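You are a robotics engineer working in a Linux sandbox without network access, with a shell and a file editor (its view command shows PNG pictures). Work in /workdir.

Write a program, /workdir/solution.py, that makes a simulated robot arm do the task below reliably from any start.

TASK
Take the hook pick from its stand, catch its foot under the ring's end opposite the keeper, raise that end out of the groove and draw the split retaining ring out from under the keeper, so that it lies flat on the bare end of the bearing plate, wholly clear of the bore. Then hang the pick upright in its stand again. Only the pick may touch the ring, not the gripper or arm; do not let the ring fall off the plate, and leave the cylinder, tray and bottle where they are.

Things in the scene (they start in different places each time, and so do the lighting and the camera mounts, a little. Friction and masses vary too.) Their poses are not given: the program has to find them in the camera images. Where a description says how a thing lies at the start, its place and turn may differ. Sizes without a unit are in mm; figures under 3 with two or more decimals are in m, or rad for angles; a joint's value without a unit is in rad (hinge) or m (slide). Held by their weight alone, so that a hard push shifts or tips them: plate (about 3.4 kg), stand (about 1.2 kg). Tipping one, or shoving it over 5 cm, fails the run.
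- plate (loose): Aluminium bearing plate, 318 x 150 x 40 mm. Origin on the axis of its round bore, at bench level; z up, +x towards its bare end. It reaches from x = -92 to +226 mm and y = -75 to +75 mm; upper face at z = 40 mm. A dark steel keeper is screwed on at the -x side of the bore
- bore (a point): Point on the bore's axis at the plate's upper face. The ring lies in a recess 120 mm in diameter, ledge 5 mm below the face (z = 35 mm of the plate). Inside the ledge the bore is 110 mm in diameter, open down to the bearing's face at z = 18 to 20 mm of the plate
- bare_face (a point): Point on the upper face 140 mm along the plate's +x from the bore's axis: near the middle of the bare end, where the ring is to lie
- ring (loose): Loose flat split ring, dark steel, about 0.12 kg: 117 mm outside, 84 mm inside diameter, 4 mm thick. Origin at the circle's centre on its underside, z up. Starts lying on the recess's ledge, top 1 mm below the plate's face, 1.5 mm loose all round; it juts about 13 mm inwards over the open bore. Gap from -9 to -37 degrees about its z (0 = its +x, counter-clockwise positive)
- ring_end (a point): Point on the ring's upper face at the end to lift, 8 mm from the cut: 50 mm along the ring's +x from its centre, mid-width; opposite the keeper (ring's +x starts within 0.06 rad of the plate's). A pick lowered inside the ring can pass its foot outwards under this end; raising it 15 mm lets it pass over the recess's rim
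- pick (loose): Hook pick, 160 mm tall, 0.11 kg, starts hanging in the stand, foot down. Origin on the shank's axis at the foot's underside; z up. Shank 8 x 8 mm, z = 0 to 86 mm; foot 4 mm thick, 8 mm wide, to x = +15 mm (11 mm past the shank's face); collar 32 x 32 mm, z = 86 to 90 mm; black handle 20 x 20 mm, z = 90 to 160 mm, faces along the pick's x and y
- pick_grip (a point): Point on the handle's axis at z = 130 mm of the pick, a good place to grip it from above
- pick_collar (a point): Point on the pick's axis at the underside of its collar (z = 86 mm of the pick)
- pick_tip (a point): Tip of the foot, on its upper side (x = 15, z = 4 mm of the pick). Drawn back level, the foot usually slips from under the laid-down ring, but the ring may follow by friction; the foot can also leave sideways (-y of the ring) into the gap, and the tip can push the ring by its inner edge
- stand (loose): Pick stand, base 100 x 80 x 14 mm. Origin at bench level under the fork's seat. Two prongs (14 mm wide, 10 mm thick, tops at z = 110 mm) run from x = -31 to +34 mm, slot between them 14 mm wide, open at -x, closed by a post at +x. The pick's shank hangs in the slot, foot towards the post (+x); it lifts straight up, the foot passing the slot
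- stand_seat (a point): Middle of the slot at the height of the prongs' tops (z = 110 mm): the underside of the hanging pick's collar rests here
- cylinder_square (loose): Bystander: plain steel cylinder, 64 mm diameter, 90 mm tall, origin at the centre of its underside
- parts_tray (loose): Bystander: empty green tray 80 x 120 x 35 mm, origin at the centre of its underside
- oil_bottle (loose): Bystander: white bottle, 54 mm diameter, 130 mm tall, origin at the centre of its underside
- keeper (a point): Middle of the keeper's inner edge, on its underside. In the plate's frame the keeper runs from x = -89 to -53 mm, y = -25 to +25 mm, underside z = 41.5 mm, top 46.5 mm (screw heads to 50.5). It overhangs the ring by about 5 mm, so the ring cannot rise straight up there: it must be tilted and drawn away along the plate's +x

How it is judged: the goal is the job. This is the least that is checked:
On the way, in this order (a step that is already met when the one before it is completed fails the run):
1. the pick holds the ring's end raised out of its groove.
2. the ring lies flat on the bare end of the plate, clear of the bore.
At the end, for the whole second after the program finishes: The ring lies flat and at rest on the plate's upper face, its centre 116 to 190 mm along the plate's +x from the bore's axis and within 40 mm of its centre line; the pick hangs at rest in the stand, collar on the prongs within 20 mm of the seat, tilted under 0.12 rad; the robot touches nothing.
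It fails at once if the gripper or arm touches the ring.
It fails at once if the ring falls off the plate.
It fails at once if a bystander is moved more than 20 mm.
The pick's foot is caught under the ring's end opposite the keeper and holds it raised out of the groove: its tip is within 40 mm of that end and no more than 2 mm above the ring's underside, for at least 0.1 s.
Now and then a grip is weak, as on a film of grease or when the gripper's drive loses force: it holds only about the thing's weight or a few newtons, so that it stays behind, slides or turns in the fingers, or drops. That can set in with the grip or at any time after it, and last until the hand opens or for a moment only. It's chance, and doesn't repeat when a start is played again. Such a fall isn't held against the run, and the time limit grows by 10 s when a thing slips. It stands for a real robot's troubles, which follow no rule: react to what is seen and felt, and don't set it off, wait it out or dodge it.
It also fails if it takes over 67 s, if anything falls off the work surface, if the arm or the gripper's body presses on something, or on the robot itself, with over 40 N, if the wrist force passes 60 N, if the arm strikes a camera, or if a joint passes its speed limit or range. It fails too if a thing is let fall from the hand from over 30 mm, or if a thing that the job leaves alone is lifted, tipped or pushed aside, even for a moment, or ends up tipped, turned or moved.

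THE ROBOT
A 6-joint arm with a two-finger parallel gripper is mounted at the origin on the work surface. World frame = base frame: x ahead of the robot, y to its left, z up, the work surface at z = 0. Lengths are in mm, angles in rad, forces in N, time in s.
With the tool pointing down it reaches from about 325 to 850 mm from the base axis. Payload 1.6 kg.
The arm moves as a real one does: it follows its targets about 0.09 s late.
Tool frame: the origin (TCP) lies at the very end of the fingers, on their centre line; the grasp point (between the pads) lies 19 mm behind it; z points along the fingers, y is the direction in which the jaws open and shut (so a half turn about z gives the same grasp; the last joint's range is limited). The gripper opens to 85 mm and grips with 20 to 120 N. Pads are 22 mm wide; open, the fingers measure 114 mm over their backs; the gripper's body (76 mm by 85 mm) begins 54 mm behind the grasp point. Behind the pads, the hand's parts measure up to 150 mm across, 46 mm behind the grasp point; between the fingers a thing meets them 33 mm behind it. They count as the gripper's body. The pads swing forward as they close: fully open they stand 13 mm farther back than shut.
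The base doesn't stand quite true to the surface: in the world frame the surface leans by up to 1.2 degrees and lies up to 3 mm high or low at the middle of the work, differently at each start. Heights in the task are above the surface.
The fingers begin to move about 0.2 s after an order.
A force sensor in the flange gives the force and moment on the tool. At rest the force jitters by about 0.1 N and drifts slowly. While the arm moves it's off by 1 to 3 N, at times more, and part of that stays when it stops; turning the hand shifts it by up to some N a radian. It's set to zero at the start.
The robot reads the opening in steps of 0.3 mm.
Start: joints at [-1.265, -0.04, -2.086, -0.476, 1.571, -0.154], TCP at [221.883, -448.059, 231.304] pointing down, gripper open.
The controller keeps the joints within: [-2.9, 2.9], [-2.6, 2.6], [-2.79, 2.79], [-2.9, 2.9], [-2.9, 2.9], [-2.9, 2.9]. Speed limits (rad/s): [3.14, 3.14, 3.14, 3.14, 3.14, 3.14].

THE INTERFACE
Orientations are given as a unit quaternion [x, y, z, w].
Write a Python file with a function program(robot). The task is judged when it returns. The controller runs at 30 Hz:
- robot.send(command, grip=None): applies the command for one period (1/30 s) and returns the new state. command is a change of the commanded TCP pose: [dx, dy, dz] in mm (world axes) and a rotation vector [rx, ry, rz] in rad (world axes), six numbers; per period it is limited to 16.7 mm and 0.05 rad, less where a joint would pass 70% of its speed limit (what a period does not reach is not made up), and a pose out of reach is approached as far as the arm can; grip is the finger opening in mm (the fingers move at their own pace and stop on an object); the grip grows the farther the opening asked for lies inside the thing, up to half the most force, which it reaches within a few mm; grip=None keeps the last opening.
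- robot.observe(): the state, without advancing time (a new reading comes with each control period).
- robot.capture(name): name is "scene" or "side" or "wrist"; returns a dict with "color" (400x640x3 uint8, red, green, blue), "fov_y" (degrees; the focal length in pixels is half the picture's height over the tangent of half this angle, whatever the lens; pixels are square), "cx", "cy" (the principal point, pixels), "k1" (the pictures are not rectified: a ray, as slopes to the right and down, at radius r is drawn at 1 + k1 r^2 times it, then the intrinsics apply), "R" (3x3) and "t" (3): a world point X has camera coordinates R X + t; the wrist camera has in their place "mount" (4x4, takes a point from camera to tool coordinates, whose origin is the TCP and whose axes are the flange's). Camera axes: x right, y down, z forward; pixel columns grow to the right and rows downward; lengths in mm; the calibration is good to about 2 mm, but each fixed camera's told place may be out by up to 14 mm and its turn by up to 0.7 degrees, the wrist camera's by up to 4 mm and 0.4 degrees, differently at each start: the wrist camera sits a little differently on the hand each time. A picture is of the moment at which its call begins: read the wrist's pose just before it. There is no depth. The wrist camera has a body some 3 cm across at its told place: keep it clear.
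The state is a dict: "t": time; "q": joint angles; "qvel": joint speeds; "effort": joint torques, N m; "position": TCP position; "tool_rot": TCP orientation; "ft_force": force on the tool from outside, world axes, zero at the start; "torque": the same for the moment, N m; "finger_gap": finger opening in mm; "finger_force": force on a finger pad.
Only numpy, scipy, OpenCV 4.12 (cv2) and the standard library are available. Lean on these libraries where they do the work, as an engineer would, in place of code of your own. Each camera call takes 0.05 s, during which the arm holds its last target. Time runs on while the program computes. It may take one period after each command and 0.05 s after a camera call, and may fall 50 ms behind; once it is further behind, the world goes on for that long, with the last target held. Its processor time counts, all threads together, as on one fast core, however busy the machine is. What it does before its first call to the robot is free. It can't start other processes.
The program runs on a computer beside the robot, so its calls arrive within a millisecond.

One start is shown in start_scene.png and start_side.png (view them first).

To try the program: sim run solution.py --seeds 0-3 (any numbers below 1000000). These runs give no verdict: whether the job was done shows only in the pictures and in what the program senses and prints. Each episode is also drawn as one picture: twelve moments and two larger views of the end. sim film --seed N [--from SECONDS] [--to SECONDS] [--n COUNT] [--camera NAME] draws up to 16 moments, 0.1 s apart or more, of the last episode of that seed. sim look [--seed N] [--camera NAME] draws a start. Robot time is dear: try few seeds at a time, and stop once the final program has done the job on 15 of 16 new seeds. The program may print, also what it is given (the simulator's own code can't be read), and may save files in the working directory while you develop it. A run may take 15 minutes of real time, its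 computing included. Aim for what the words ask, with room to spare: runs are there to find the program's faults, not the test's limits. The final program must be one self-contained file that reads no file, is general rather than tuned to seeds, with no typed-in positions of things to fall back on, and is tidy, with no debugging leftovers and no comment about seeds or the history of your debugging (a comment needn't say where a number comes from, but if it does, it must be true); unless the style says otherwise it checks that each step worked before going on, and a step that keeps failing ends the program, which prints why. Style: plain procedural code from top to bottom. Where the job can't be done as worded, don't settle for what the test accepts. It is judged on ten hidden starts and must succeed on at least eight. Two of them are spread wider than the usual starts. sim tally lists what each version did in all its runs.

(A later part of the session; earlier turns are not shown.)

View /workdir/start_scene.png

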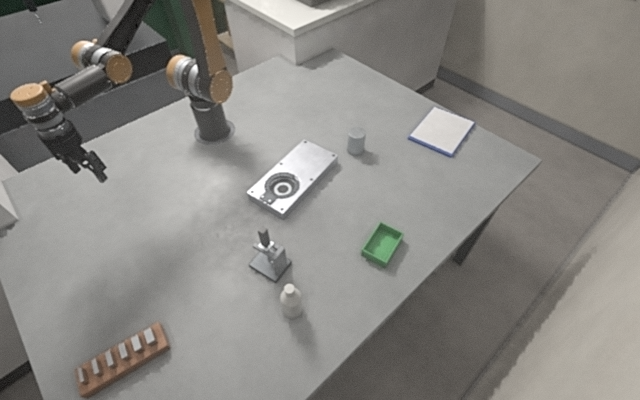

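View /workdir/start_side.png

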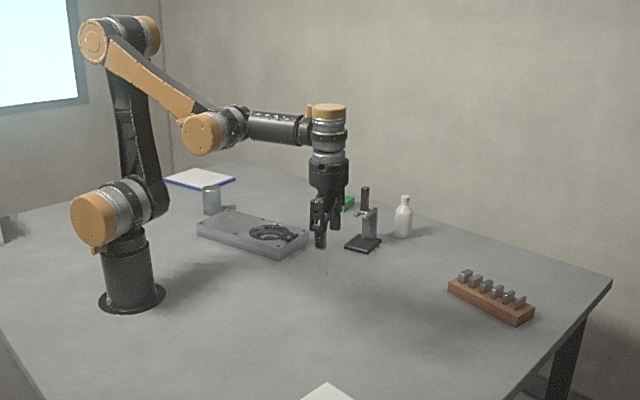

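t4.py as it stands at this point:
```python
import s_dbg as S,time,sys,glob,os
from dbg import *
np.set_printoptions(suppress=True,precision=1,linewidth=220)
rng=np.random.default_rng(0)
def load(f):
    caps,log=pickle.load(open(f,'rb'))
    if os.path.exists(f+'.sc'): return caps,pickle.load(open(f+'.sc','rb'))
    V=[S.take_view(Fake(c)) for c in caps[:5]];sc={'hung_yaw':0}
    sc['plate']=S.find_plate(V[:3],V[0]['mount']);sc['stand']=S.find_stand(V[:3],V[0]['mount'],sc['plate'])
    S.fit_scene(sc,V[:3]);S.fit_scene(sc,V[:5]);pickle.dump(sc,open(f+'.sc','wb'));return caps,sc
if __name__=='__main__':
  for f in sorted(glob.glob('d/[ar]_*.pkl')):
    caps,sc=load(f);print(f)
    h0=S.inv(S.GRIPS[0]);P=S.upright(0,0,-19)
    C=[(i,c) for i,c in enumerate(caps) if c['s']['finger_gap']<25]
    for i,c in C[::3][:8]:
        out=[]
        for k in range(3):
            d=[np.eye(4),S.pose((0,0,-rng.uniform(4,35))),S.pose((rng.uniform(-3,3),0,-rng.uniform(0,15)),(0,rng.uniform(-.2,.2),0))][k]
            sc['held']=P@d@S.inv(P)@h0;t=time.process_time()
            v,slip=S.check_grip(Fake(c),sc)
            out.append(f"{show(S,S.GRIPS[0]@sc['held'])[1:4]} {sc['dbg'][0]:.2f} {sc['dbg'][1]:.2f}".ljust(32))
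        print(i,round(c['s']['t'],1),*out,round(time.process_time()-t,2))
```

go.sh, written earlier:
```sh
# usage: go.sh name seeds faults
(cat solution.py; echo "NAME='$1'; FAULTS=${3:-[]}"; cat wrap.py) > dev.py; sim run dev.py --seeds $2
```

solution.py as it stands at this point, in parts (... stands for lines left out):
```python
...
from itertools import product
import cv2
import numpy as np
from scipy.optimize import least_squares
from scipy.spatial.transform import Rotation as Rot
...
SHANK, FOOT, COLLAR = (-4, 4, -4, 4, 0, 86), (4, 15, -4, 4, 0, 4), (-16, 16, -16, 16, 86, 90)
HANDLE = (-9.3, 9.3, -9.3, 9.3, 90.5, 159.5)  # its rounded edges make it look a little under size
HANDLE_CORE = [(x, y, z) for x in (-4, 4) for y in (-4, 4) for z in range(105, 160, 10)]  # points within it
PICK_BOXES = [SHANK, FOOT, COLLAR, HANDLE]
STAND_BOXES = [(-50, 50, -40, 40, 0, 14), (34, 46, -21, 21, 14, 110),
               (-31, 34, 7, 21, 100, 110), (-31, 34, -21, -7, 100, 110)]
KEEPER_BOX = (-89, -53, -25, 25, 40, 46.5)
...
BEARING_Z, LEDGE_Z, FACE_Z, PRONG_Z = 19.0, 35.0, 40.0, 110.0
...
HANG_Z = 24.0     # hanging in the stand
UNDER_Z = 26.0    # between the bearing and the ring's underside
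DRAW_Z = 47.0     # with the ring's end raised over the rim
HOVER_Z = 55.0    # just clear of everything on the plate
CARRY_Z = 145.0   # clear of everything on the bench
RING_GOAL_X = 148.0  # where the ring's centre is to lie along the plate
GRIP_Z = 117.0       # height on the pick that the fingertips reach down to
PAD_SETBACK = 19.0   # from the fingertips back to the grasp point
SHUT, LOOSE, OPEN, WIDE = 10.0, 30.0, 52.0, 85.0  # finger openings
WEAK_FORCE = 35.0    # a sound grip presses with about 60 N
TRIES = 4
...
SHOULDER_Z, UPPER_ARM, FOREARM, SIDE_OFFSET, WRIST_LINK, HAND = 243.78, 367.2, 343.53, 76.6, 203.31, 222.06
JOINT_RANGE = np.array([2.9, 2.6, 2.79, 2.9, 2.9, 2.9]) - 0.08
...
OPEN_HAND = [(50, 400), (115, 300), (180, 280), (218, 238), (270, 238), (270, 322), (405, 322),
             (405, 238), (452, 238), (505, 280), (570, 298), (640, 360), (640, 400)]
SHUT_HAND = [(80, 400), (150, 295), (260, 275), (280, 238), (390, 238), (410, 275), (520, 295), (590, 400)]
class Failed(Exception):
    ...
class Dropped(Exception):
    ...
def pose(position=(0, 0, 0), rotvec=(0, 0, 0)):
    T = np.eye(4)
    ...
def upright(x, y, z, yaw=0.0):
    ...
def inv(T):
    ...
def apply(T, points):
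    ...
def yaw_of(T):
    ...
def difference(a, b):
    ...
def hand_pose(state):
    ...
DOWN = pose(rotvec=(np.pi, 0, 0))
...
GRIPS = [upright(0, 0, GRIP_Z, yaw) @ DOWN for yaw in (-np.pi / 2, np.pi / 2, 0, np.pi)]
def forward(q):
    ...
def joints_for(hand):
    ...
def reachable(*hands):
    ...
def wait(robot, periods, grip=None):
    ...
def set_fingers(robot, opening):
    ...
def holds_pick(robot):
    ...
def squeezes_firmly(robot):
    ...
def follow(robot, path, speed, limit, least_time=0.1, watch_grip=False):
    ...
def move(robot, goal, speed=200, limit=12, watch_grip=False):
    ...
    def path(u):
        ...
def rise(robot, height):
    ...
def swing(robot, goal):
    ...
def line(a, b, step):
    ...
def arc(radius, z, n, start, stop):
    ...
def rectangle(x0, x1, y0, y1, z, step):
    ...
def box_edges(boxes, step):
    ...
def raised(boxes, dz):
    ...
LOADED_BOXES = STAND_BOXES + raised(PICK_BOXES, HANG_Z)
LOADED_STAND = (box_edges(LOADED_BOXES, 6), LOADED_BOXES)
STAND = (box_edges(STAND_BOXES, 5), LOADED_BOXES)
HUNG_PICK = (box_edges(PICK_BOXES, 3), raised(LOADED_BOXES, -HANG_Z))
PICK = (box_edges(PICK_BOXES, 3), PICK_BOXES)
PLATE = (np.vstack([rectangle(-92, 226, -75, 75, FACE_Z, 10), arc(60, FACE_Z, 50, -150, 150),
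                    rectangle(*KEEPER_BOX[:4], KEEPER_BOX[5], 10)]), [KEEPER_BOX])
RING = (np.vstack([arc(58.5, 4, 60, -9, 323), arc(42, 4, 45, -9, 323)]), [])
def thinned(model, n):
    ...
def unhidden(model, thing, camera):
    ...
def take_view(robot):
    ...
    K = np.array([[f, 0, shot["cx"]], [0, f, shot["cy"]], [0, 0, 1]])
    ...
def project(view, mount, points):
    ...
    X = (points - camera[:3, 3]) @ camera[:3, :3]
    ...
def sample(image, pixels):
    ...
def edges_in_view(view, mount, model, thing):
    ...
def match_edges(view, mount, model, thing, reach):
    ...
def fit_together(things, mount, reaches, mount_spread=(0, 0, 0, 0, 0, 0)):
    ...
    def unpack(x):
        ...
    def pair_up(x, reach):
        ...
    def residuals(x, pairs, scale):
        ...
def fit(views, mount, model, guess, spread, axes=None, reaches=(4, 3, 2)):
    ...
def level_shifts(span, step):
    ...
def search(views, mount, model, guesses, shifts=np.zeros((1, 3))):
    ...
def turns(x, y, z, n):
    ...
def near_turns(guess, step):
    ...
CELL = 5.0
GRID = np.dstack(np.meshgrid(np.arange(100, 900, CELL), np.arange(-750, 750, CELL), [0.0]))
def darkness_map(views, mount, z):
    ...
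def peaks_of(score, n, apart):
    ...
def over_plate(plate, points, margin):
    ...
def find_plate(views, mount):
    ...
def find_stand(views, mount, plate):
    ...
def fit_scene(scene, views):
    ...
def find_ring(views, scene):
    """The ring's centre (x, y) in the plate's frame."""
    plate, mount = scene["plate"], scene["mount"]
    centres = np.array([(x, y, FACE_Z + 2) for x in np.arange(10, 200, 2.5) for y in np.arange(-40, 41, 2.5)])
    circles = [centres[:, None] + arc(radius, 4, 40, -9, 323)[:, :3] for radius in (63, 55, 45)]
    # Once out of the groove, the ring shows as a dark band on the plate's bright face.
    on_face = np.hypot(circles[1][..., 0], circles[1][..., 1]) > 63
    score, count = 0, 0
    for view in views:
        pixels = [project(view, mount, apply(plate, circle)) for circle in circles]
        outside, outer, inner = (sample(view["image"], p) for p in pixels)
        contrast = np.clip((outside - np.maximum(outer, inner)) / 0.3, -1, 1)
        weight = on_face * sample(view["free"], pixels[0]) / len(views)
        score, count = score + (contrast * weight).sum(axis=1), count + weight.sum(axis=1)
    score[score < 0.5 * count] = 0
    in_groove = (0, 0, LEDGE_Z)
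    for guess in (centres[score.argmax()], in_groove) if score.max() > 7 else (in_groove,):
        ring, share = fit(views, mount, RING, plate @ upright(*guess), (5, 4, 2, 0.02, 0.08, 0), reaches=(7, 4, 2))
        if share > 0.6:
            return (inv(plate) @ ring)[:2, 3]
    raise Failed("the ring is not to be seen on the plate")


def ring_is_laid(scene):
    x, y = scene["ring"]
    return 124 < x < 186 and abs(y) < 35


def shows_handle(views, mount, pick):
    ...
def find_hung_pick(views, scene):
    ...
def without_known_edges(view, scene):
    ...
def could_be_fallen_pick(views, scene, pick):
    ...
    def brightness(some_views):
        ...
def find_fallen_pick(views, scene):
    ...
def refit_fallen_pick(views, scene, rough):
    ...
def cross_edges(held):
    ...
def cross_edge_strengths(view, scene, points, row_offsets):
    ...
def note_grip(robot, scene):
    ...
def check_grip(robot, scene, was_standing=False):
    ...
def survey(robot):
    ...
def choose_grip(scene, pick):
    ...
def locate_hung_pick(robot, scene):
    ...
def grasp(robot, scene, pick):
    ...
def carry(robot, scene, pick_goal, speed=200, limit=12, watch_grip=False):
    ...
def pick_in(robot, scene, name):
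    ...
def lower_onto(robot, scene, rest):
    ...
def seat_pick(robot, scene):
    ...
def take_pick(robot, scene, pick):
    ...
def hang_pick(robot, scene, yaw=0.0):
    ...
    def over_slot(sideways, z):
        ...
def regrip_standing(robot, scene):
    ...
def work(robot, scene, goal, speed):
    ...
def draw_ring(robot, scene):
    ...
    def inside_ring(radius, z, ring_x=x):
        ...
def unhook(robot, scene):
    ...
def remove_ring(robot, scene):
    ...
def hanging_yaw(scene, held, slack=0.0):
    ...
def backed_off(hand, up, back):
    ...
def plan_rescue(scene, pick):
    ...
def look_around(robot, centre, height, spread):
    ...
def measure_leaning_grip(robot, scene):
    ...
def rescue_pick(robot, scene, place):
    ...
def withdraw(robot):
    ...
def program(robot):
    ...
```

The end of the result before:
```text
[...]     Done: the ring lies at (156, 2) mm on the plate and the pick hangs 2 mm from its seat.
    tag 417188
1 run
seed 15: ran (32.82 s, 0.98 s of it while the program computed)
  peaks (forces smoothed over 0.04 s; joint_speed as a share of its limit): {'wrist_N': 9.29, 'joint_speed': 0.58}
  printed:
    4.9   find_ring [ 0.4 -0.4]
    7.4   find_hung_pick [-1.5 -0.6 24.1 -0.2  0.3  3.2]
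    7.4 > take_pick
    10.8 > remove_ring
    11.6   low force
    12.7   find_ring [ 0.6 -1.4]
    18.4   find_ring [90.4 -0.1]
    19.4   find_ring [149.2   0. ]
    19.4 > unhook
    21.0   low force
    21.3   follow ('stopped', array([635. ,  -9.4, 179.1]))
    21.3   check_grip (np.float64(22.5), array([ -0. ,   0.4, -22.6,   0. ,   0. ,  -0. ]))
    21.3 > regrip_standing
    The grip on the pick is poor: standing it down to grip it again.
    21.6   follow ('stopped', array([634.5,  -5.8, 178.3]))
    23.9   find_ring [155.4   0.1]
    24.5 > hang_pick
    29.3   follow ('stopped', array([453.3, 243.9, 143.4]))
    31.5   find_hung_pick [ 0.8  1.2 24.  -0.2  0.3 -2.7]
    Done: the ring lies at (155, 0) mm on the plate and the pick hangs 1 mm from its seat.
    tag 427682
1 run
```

```bash
cd /workdir; python3 -m pyflakes solution.py 2>/dev/null; awk 'length>120{print FNR}' solution.py; sim run solution.py --seeds 100-107
```

```text
seed 100: ran (37.19 s, 1.12 s of it while the program computed)
  peaks (forces smoothed over 0.04 s; joint_speed as a share of its limit): {'wrist_N': 5.75, 'joint_speed': 0.37}
  printed:
    The grip on the pick is poor: putting it back to grip it again.
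    The ring has not come along: backing out.
    Done: the ring lies at (154, 1) mm on the plate and the pick hangs 0 mm from its seat.
seed 101: ran (31.62 s, 1.15 s of it while the program computed)
  peaks (forces smoothed over 0.04 s; joint_speed as a share of its limit): {'wrist_N': 8.81, 'joint_speed': 0.59}
  printed:
    Done: the ring lies at (153, 1) mm on the plate and the pick hangs 1 mm from its seat.
seed 102: ran (32.06 s, 1.09 s of it while the program computed)
  peaks (forces smoothed over 0.04 s; joint_speed as a share of its limit): {'wrist_N': 6.32, 'joint_speed': 0.53}
  printed:
    Done: the ring lies at (157, 1) mm on the plate and the pick hangs 1 mm from its seat.
seed 103: ran (31.91 s, 1.31 s of it while the program computed)
  peaks (forces smoothed over 0.04 s; joint_speed as a share of its limit): {'wrist_N': 7.77, 'joint_speed': 0.6}
  printed:
    Done: the ring lies at (154, -0) mm on the plate and the pick hangs 2 mm from its seat.
seed 104: ran (30.94 s, 0.94 s of it while the program computed)
  peaks (forces smoothed over 0.04 s; joint_speed as a share of its limit): {'wrist_N': 5.75, 'joint_speed': 0.59}
  printed:
    Done: the ring lies at (155, 0) mm on the plate and the pick hangs 1 mm from its seat.
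seed 105: ran (31.36 s, 0.96 s of it while the program computed)
  peaks (forces smoothed over 0.04 s; joint_speed as a share of its limit): {'wrist_N': 6.89, 'joint_speed': 0.27}
  printed:
    Done: the ring lies at (152, 0) mm on the plate and the pick hangs 2 mm from its seat.
seed 106: ran (44.78 s, 0.99 s of it while the program computed)
  peaks (forces smoothed over 0.04 s; joint_speed as a share of its limit): {'wrist_N': 6.65, 'joint_speed': 0.58}
  printed:
    The grip on the pick is poor: putting it back to grip it again.
    The grip on the pick is poor: putting it back to grip it again.
    Done: the ring lies at (156, 1) mm on the plate and the pick hangs 2 mm from its seat.
seed 107: ran (33.17 s, 1.14 s of it while the program computed)
  peaks (forces smoothed over 0.04 s; joint_speed as a share of its limit): {'wrist_N': 6.05, 'joint_speed': 0.59}
  printed:
    Done: the ring lies at (152, 1) mm on the plate and the pick hangs 2 mm from its seat.
seed 100 drawn, picture: /workdir/pics/film_39_100.png
seed 101 drawn, picture: /workdir/pics/film_39_101.png
seed 102 drawn, picture: /workdir/pics/film_39_102.png
seed 103 drawn, picture: /workdir/pics/film_39_103.png
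seed 104 drawn, picture: /workdir/pics/film_39_104.png
seed 105 drawn, picture: /workdir/pics/film_39_105.png
seed 106 drawn, picture: /workdir/pics/film_39_106.png
seed 107 drawn, picture: /workdir/pics/film_39_107.png
8 run
```

```bash
cd /workdir; bash go.sh k 100 | grep -v -e drawn -e fit_scene
```

View /workdir/pics/film_39_100.png

```text
seed 100: ran (32.39 s, 0.97 s of it while the program computed)
  peaks (forces smoothed over 0.04 s; joint_speed as a share of its limit): {'wrist_N': 5.86, 'joint_speed': 0.37}
  printed:
    4.9   find_ring [1.5 0.3]
    8.5   find_hung_pick [ 1.7 -0.4 23.9 -0.3 -0.1  0.2]
    8.5 > take_pick
    12.0 > remove_ring
    14.1   find_ring [ 0.7 -0. ]
    19.8   find_ring [91.9  0.7]
    20.8   find_ring [149.4   1.2]
    20.8 > unhook
    22.7   find_ring [153.5   0.7]
    23.4 > hang_pick
    28.8   follow ('stopped', array([ 613.5, -348.2,  140.3]))
    31.0   find_hung_pick [ 1.  -0.8 24.1 -0.2 -0.  -0.6]
    Done: the ring lies at (153, 1) mm on the plate and the pick hangs 1 mm from its seat.
    tag 402497
1 run
```

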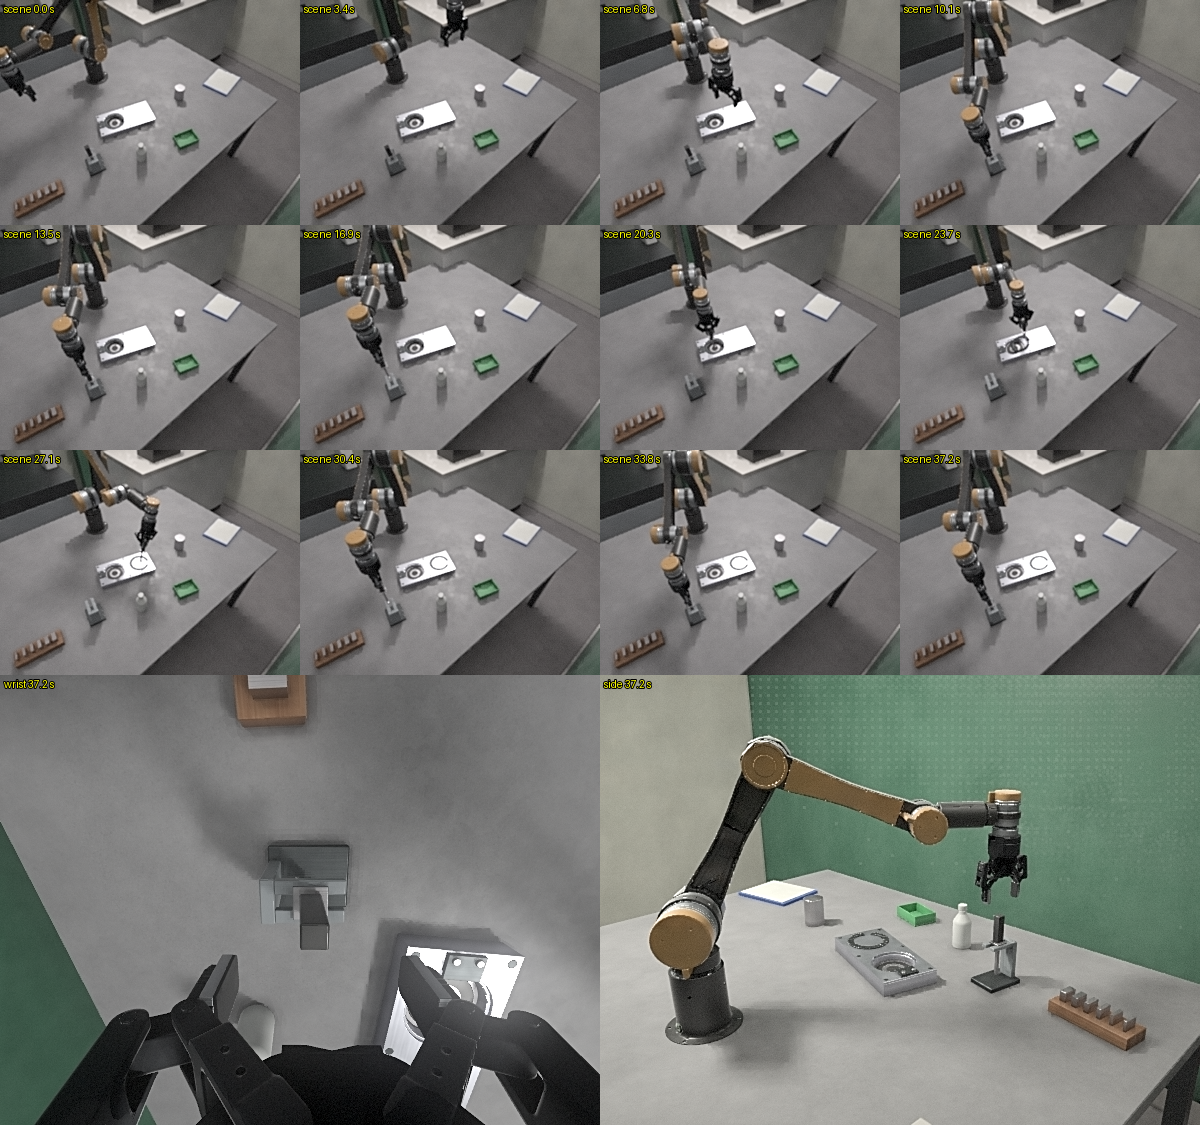

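```bash
cd /workdir; ls d/*.pkl; sed 's/^    score\[score < 0.5 \* count\] = 0/    print("  raw %.1f/%.1f at %s"%(score.max(),count[score.argmax()],centres[score.argmax()][:2]),end=" ")\n&/; s/^        if share > 0.6:/        print("share %.2f"%share,end=" ")\n&/' solution.py > s_dbg.py
cat > t12.py <<'E'
from t4 import *
ims=[]
for f,t0,t1 in eval(sys.argv[1]):
    caps,sc=load(f);print(f)
    for c in caps:
        if t0<c['s']['t']<t1:
            v=S.take_view(Fake(c));print(round(c['s']['t'],1),end='')
            try: print(S.find_ring([v],sc))
            except S.Failed: print('FAILED')
            if 'k_' in f: ims.append(c['color'][60:300,140:540,::-1])
while len(ims)%4: ims.append(ims[0]*0)
cv2.imwrite('m.png',np.vstack([np.hstack(ims[i:i+4]) for i in range(0,len(ims),4)]))
E
OMP_NUM_THREADS=1 python3 t12.py "[('d/k_402497.pkl',18,23.5)]"
```

View /workdir/m.png

```text
d/a_390311.pkl
d/a_393473.pkl
d/a_402082.pkl
d/a_418284.pkl
d/b_393473.pkl
d/b_402082.pkl
d/b_412164.pkl
d/c_412762.pkl
d/d_369844.pkl
d/d_422046.pkl
d/e_382976.pkl
d/e_442560.pkl
d/f_364009.pkl
d/g_364009.pkl
d/g_384610.pkl
d/h_384610.pkl
d/i_417188.pkl
d/j_417188.pkl
d/j_427682.pkl
d/k_402497.pkl
d/o0.pkl
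d/o1.pkl
d/o2.pkl
d/o3.pkl
d/o4.pkl
d/o5.pkl
d/r_388458.pkl
d/r_396834.pkl
sed: -e expression #1, char 64: unknown option to 's'
Traceback (most recent call last):
  File "/workdir/t12.py", line 4, in <module>
    caps,sc=load(f);print(f)
            ~~~~^^^
  File "/workdir/t4.py", line 8, in load
    V=[S.take_view(Fake(c)) for c in caps[:5]];sc={'hung_yaw':0}
       ^^^^^^^^^^^
AttributeError: module 's_dbg' has no attribute 'take_view'
```

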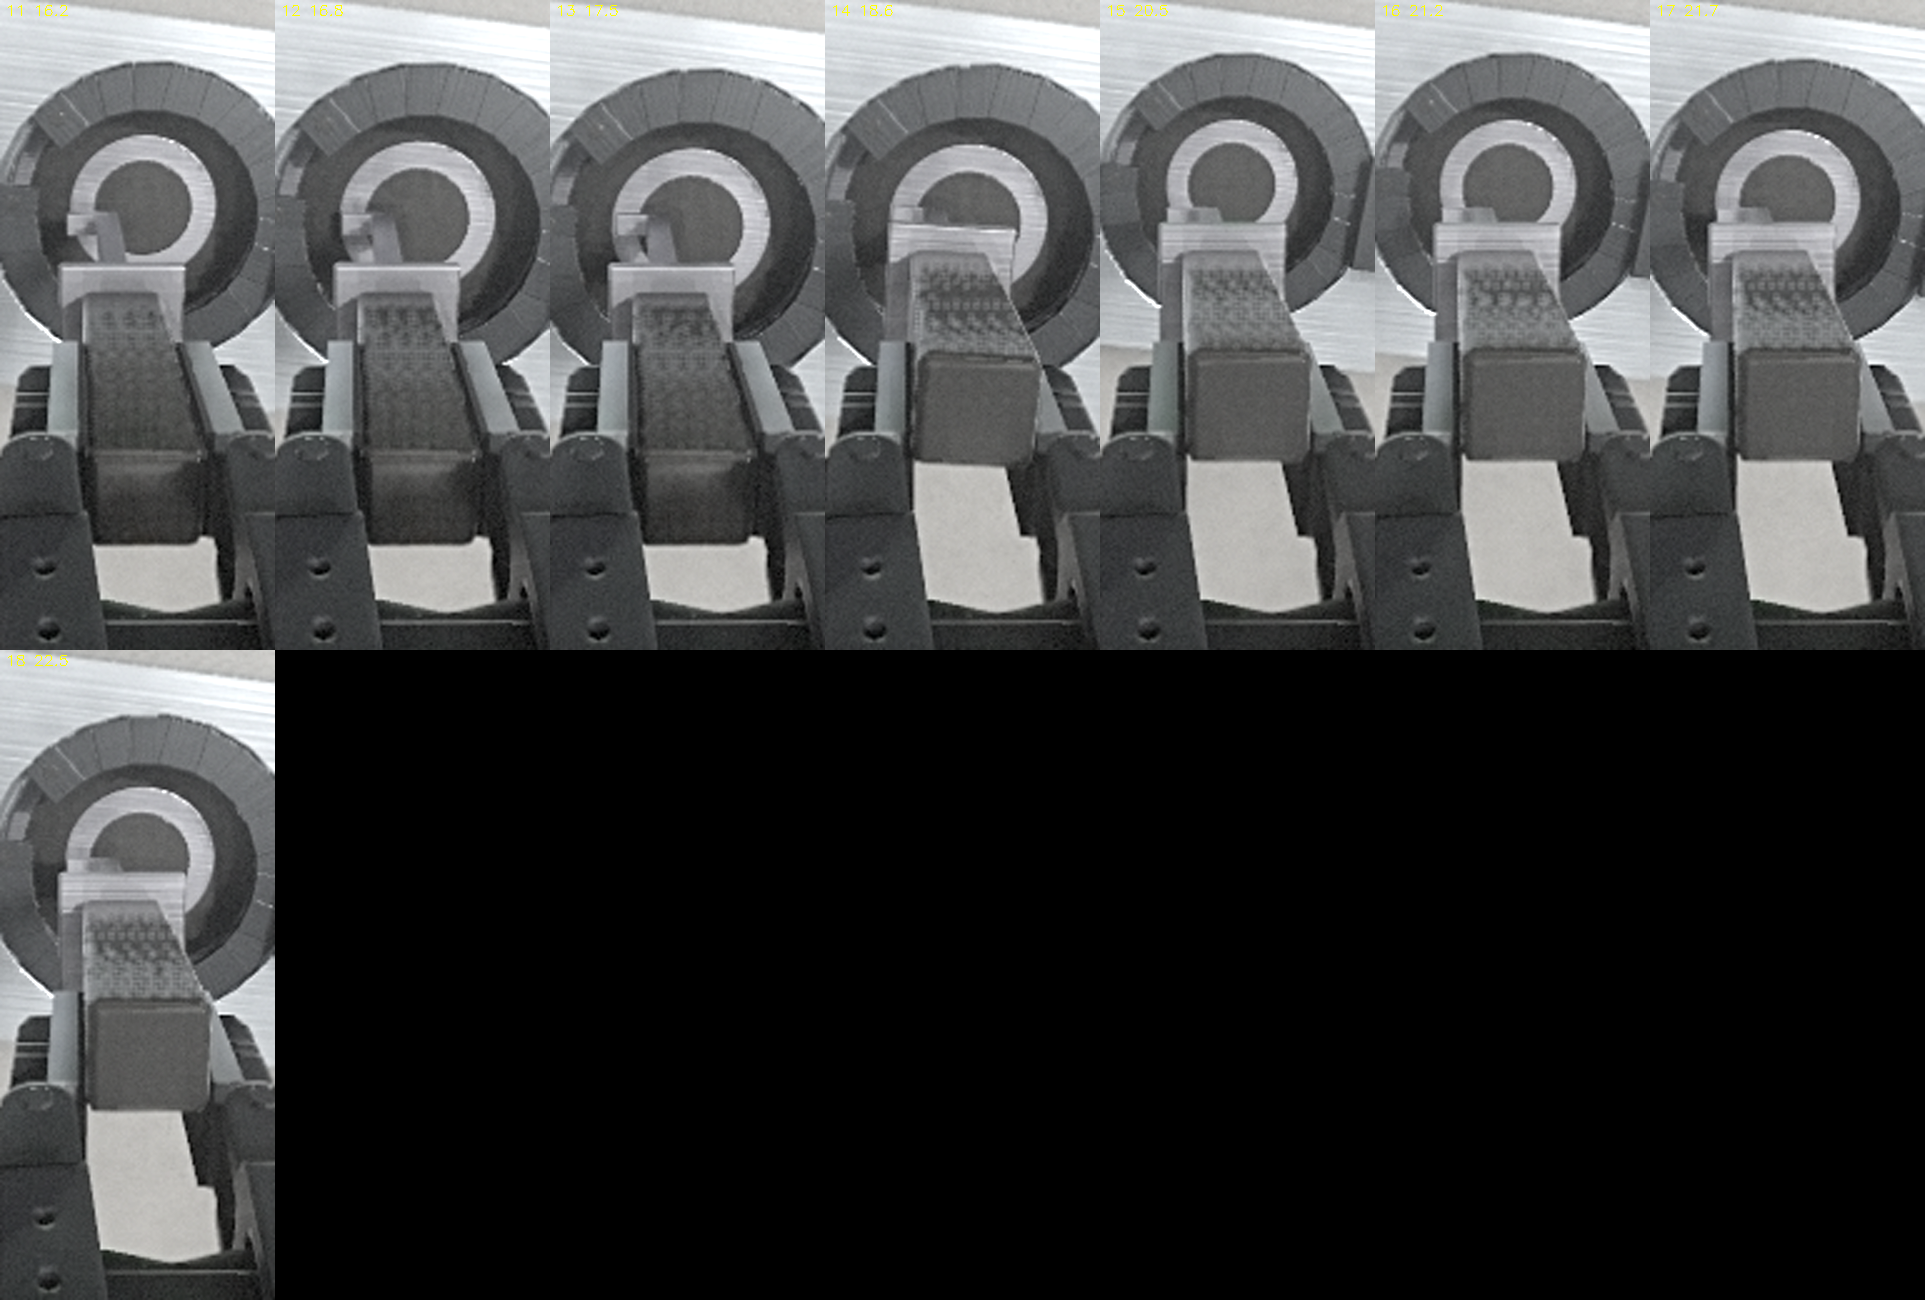

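```bash
cd /workdir; cat > mkdbg.py <<'E'
s=open('solution.py').read()
a='    score[score < 0.5 * count] = 0\n'
if a in s: s=s.replace(a,'    print("  raw %.1f of %.1f at %s"%(score.max(),count[score.argmax()],centres[score.argmax()][:2]),end=" ")\n'+a)
s=s.replace('        if share > 0.6:\n','        print("share %.2f"%share,end=" ")\n        if share > 0.6:\n')
open('s_dbg.py','w').write(s)
E
python3 mkdbg.py; OMP_NUM_THREADS=1 python3 t12.py "[('d/k_402497.pkl',18,23.5)]"
```

View /workdir/m.png

```text
d/k_402497.pkl
18.6  raw 13.3 of 15.0 at [37.5 -2.5] share 0.85 [36.7  0.6]
19.8  raw 17.5 of 19.2 at [92.5  0. ] share 0.83 [91.1  1. ]
20.8  raw 29.6 of 31.0 at [147.5  -2.5] share 0.65 [150.7  -2.2]
21.4  raw 27.9 of 30.0 at [152.5  -2.5] share 0.76 [152.4  -1.2]
22.0  raw 29.0 of 29.0 at [155.   -2.5] share 0.99 [152.9   1.1]
22.7  raw 30.3 of 30.3 at [152.5  -2.5] share 0.89 [152.7   1. ]
23.4  raw 33.0 of 40.0 at [155.   0.] share 0.97 [152.8   0.8]
```

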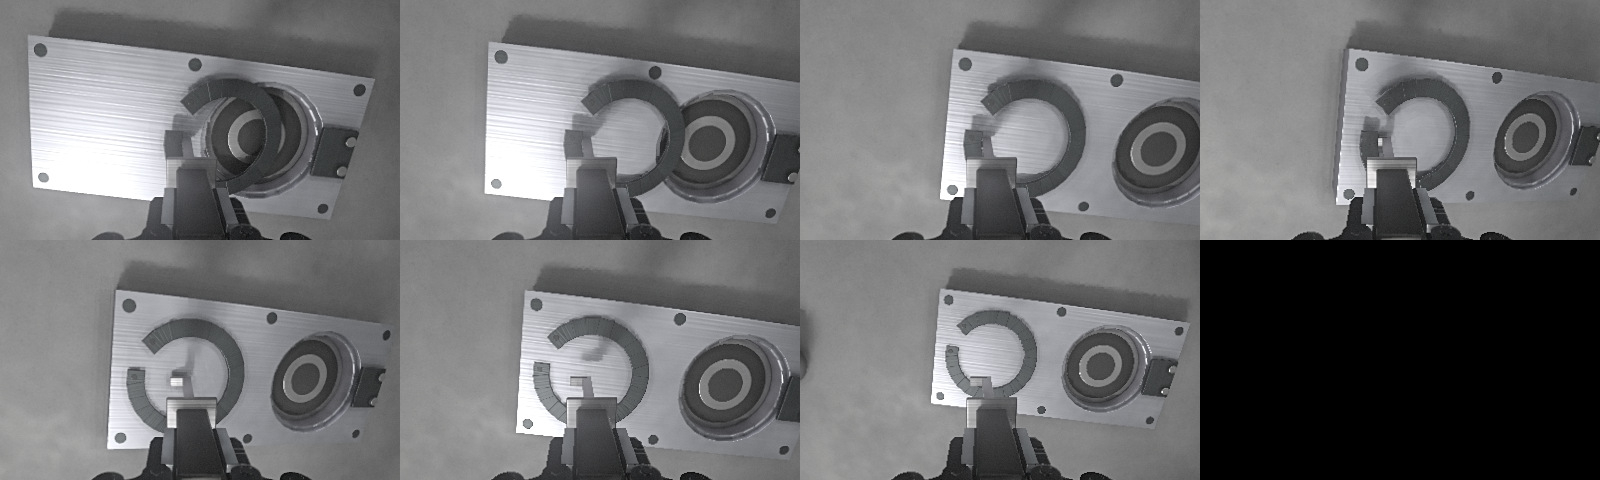

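```bash
cd /workdir; python3 - <<'E'
s=open('solution.py').read()
a=s.index('    in_groove = (0, 0, LEDGE_Z)');b=s.index('def ring_is_laid')
s=s[:a]+'''    best = score.argmax()
    # Each guess comes with the share of edges it must match. Shadows blur a raised ring's edges,
    # so a long, unbroken band needs fewer of them.
    guesses = [((0, 0, LEDGE_Z), 0.6)]
    if score[best] > 7:
        guesses.insert(0, (centres[best], 0.35 if score[best] > max(12, 0.7 * count[best]) else 0.6))
    for guess, least_share in guesses:
        ring, share = fit(views, mount, RING, plate @ upright(*guess), (5, 4, 2, 0.02, 0.08, 0), reaches=(7, 4, 2))
        if share > least_share:
            return (inv(plate) @ ring)[:2, 3]
    raise Failed("the ring is not to be seen on the plate")


'''+s[b:]
open('solution.py','w').write(s)
E
sed -i 's/if share > 0.6:/if share > least_share:/g' mkdbg.py; python3 mkdbg.py; OMP_NUM_THREADS=1 python3 t12.py "[('d/k_402497.pkl',14,23.5),('d/j_427682.pkl',12.5,20),('d/b_402082.pkl',18,28),('d/e_382976.pkl',35.8,45)]"
```

```text
d/k_402497.pkl
14.1  raw 1.0 of 14.0 at [15.   7.5] share 0.92 [ 0.7 -0. ]
14.8  raw 2.2 of 40.0 at [155. -40.] share 0.90 [ 0.4 -0.2]
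15.6  raw 3.7 of 40.0 at [155. -40.] share 1.00 [ 0.1 -0.3]
16.7  raw 2.7 of 23.0 at [ 42.5 -40. ] share 0.95 [0.4 0.4]
17.4  raw 3.1 of 13.0 at [15. -5.] share 0.82 [ 0.6 -0.5]
18.6  raw 13.3 of 15.0 at [37.5 -2.5] share 0.85 [36.7  0.6]
19.8  raw 17.5 of 19.2 at [92.5  0. ] share 0.83 [91.1  1. ]
20.8  raw 29.6 of 31.0 at [147.5  -2.5] share 0.65 [150.7  -2.2]
21.4  raw 27.9 of 30.0 at [152.5  -2.5] share 0.76 [152.4  -1.2]
22.0  raw 29.0 of 29.0 at [155.   -2.5] share 0.99 [152.9   1.1]
22.7  raw 30.3 of 30.3 at [152.5  -2.5] share 0.89 [152.7   1. ]
23.4  raw 33.0 of 40.0 at [155.   0.] share 0.97 [152.8   0.8]
d/j_427682.pkl
12.7  raw 0.4 of 15.0 at [20.  -7.5] share 0.95 [ 0.6 -1.4]
13.4  raw 1.0 of 40.0 at [177.5  32.5] share 0.90 [ 0.5 -2. ]
14.2  raw 1.9 of 40.0 at [175.  25.] share 0.95 [ 0.4 -1.7]
15.3  raw 1.6 of 14.0 at [30.  -2.5] share 0.88 [ 0.7 -1.6]
16.0  raw 3.0 of 12.0 at [12.5 -7.5] share 0.80 [ 0.4 -2.1]
17.2  raw 11.2 of 13.0 at [40.   2.5] share 0.82 [36.6 -1.8]
18.4  raw 15.9 of 19.0 at [90.  0.] share 0.83 [90.1 -0.8]
19.4  raw 26.2 of 30.0 at [147.5  -2.5] share 0.87 [148.9  -0.9]
d/b_402082.pkl
18.4  raw 1.9 of 12.0 at [12.5  7.5] share 0.94 [ 0.2 -0.8]
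19.2  raw 1.9 of 17.0 at [22.5 -7.5] share 0.91 [ 0.4 -1.1]
20.1  raw 2.2 of 16.0 at [22.5 -7.5] share 0.94 [ 0.4 -1.3]
20.8  raw 2.1 of 9.0 at [35. 30.] share 0.94 [ 0.3 -1. ]
21.5  raw 3.5 of 14.0 at [17.5 -2.5] share 0.88 [-0.5 -1.4]
22.8  raw 13.3 of 15.0 at [35.  0.] share 0.92 [34.9  3.2]
23.9  raw 19.6 of 21.0 at [87.5  2.5] share 0.93 [88.1  6.2]
25.0  raw 30.0 of 31.0 at [145.   5.] share 0.96 [145.4   7.1]
25.6  raw 28.7 of 31.4 at [150.    2.5] share 0.95 [149.5   7.1]
25.9  raw 28.9 of 30.2 at [150.    2.5] share 0.94 [150.1   6.8]
26.5  raw 28.9 of 30.0 at [152.5   2.5] share 0.95 [150.6   6.9]
27.2  raw 32.0 of 32.0 at [150.    2.5] share 0.95 [150.8   6.8]
27.7  raw 32.9 of 33.0 at [150.    2.5] share 0.95 [150.8   6.8]
d/e_382976.pkl
35.8  raw 1.0 of 11.0 at [12.5  5. ] share 0.89 [ 0.5 -0.7]
36.6  raw 1.8 of 40.0 at [140.    7.5] share 0.87 [ 0.5 -0.9]
37.4  raw 2.1 of 36.0 at [115.    2.5] share 0.94 [ 0.5 -1. ]
38.2  raw 2.5 of 40.0 at [142.5   7.5] share 0.84 [ 0.6 -0.9]
38.9  raw 7.1 of 9.0 at [12.5  0. ] share 0.52 share 0.80 [-1.1 -0.5]
40.1  raw 12.4 of 15.0 at [50.   2.5] share 0.59 [50.2  4.3]
40.8  raw 14.3 of 16.0 at [52.5  0. ] share 0.48 [51.4 -0.2]
41.4  raw 15.0 of 15.0 at [40.  -2.5] share 0.94 [41.  -0.3]
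42.0  raw 16.9 of 16.9 at [42.5 -2.5] share 0.89 [40.  -0.3]
42.6  raw 17.0 of 17.0 at [42.5 -2.5] share 0.92 [40.2 -0.2]
43.4  raw 16.0 of 16.0 at [40.  -2.5] share 0.96 [40.2 -0.4]
44.7  raw 20.6 of 20.6 at [97.5  2.5] share 0.93 [94.1  3.4]
```

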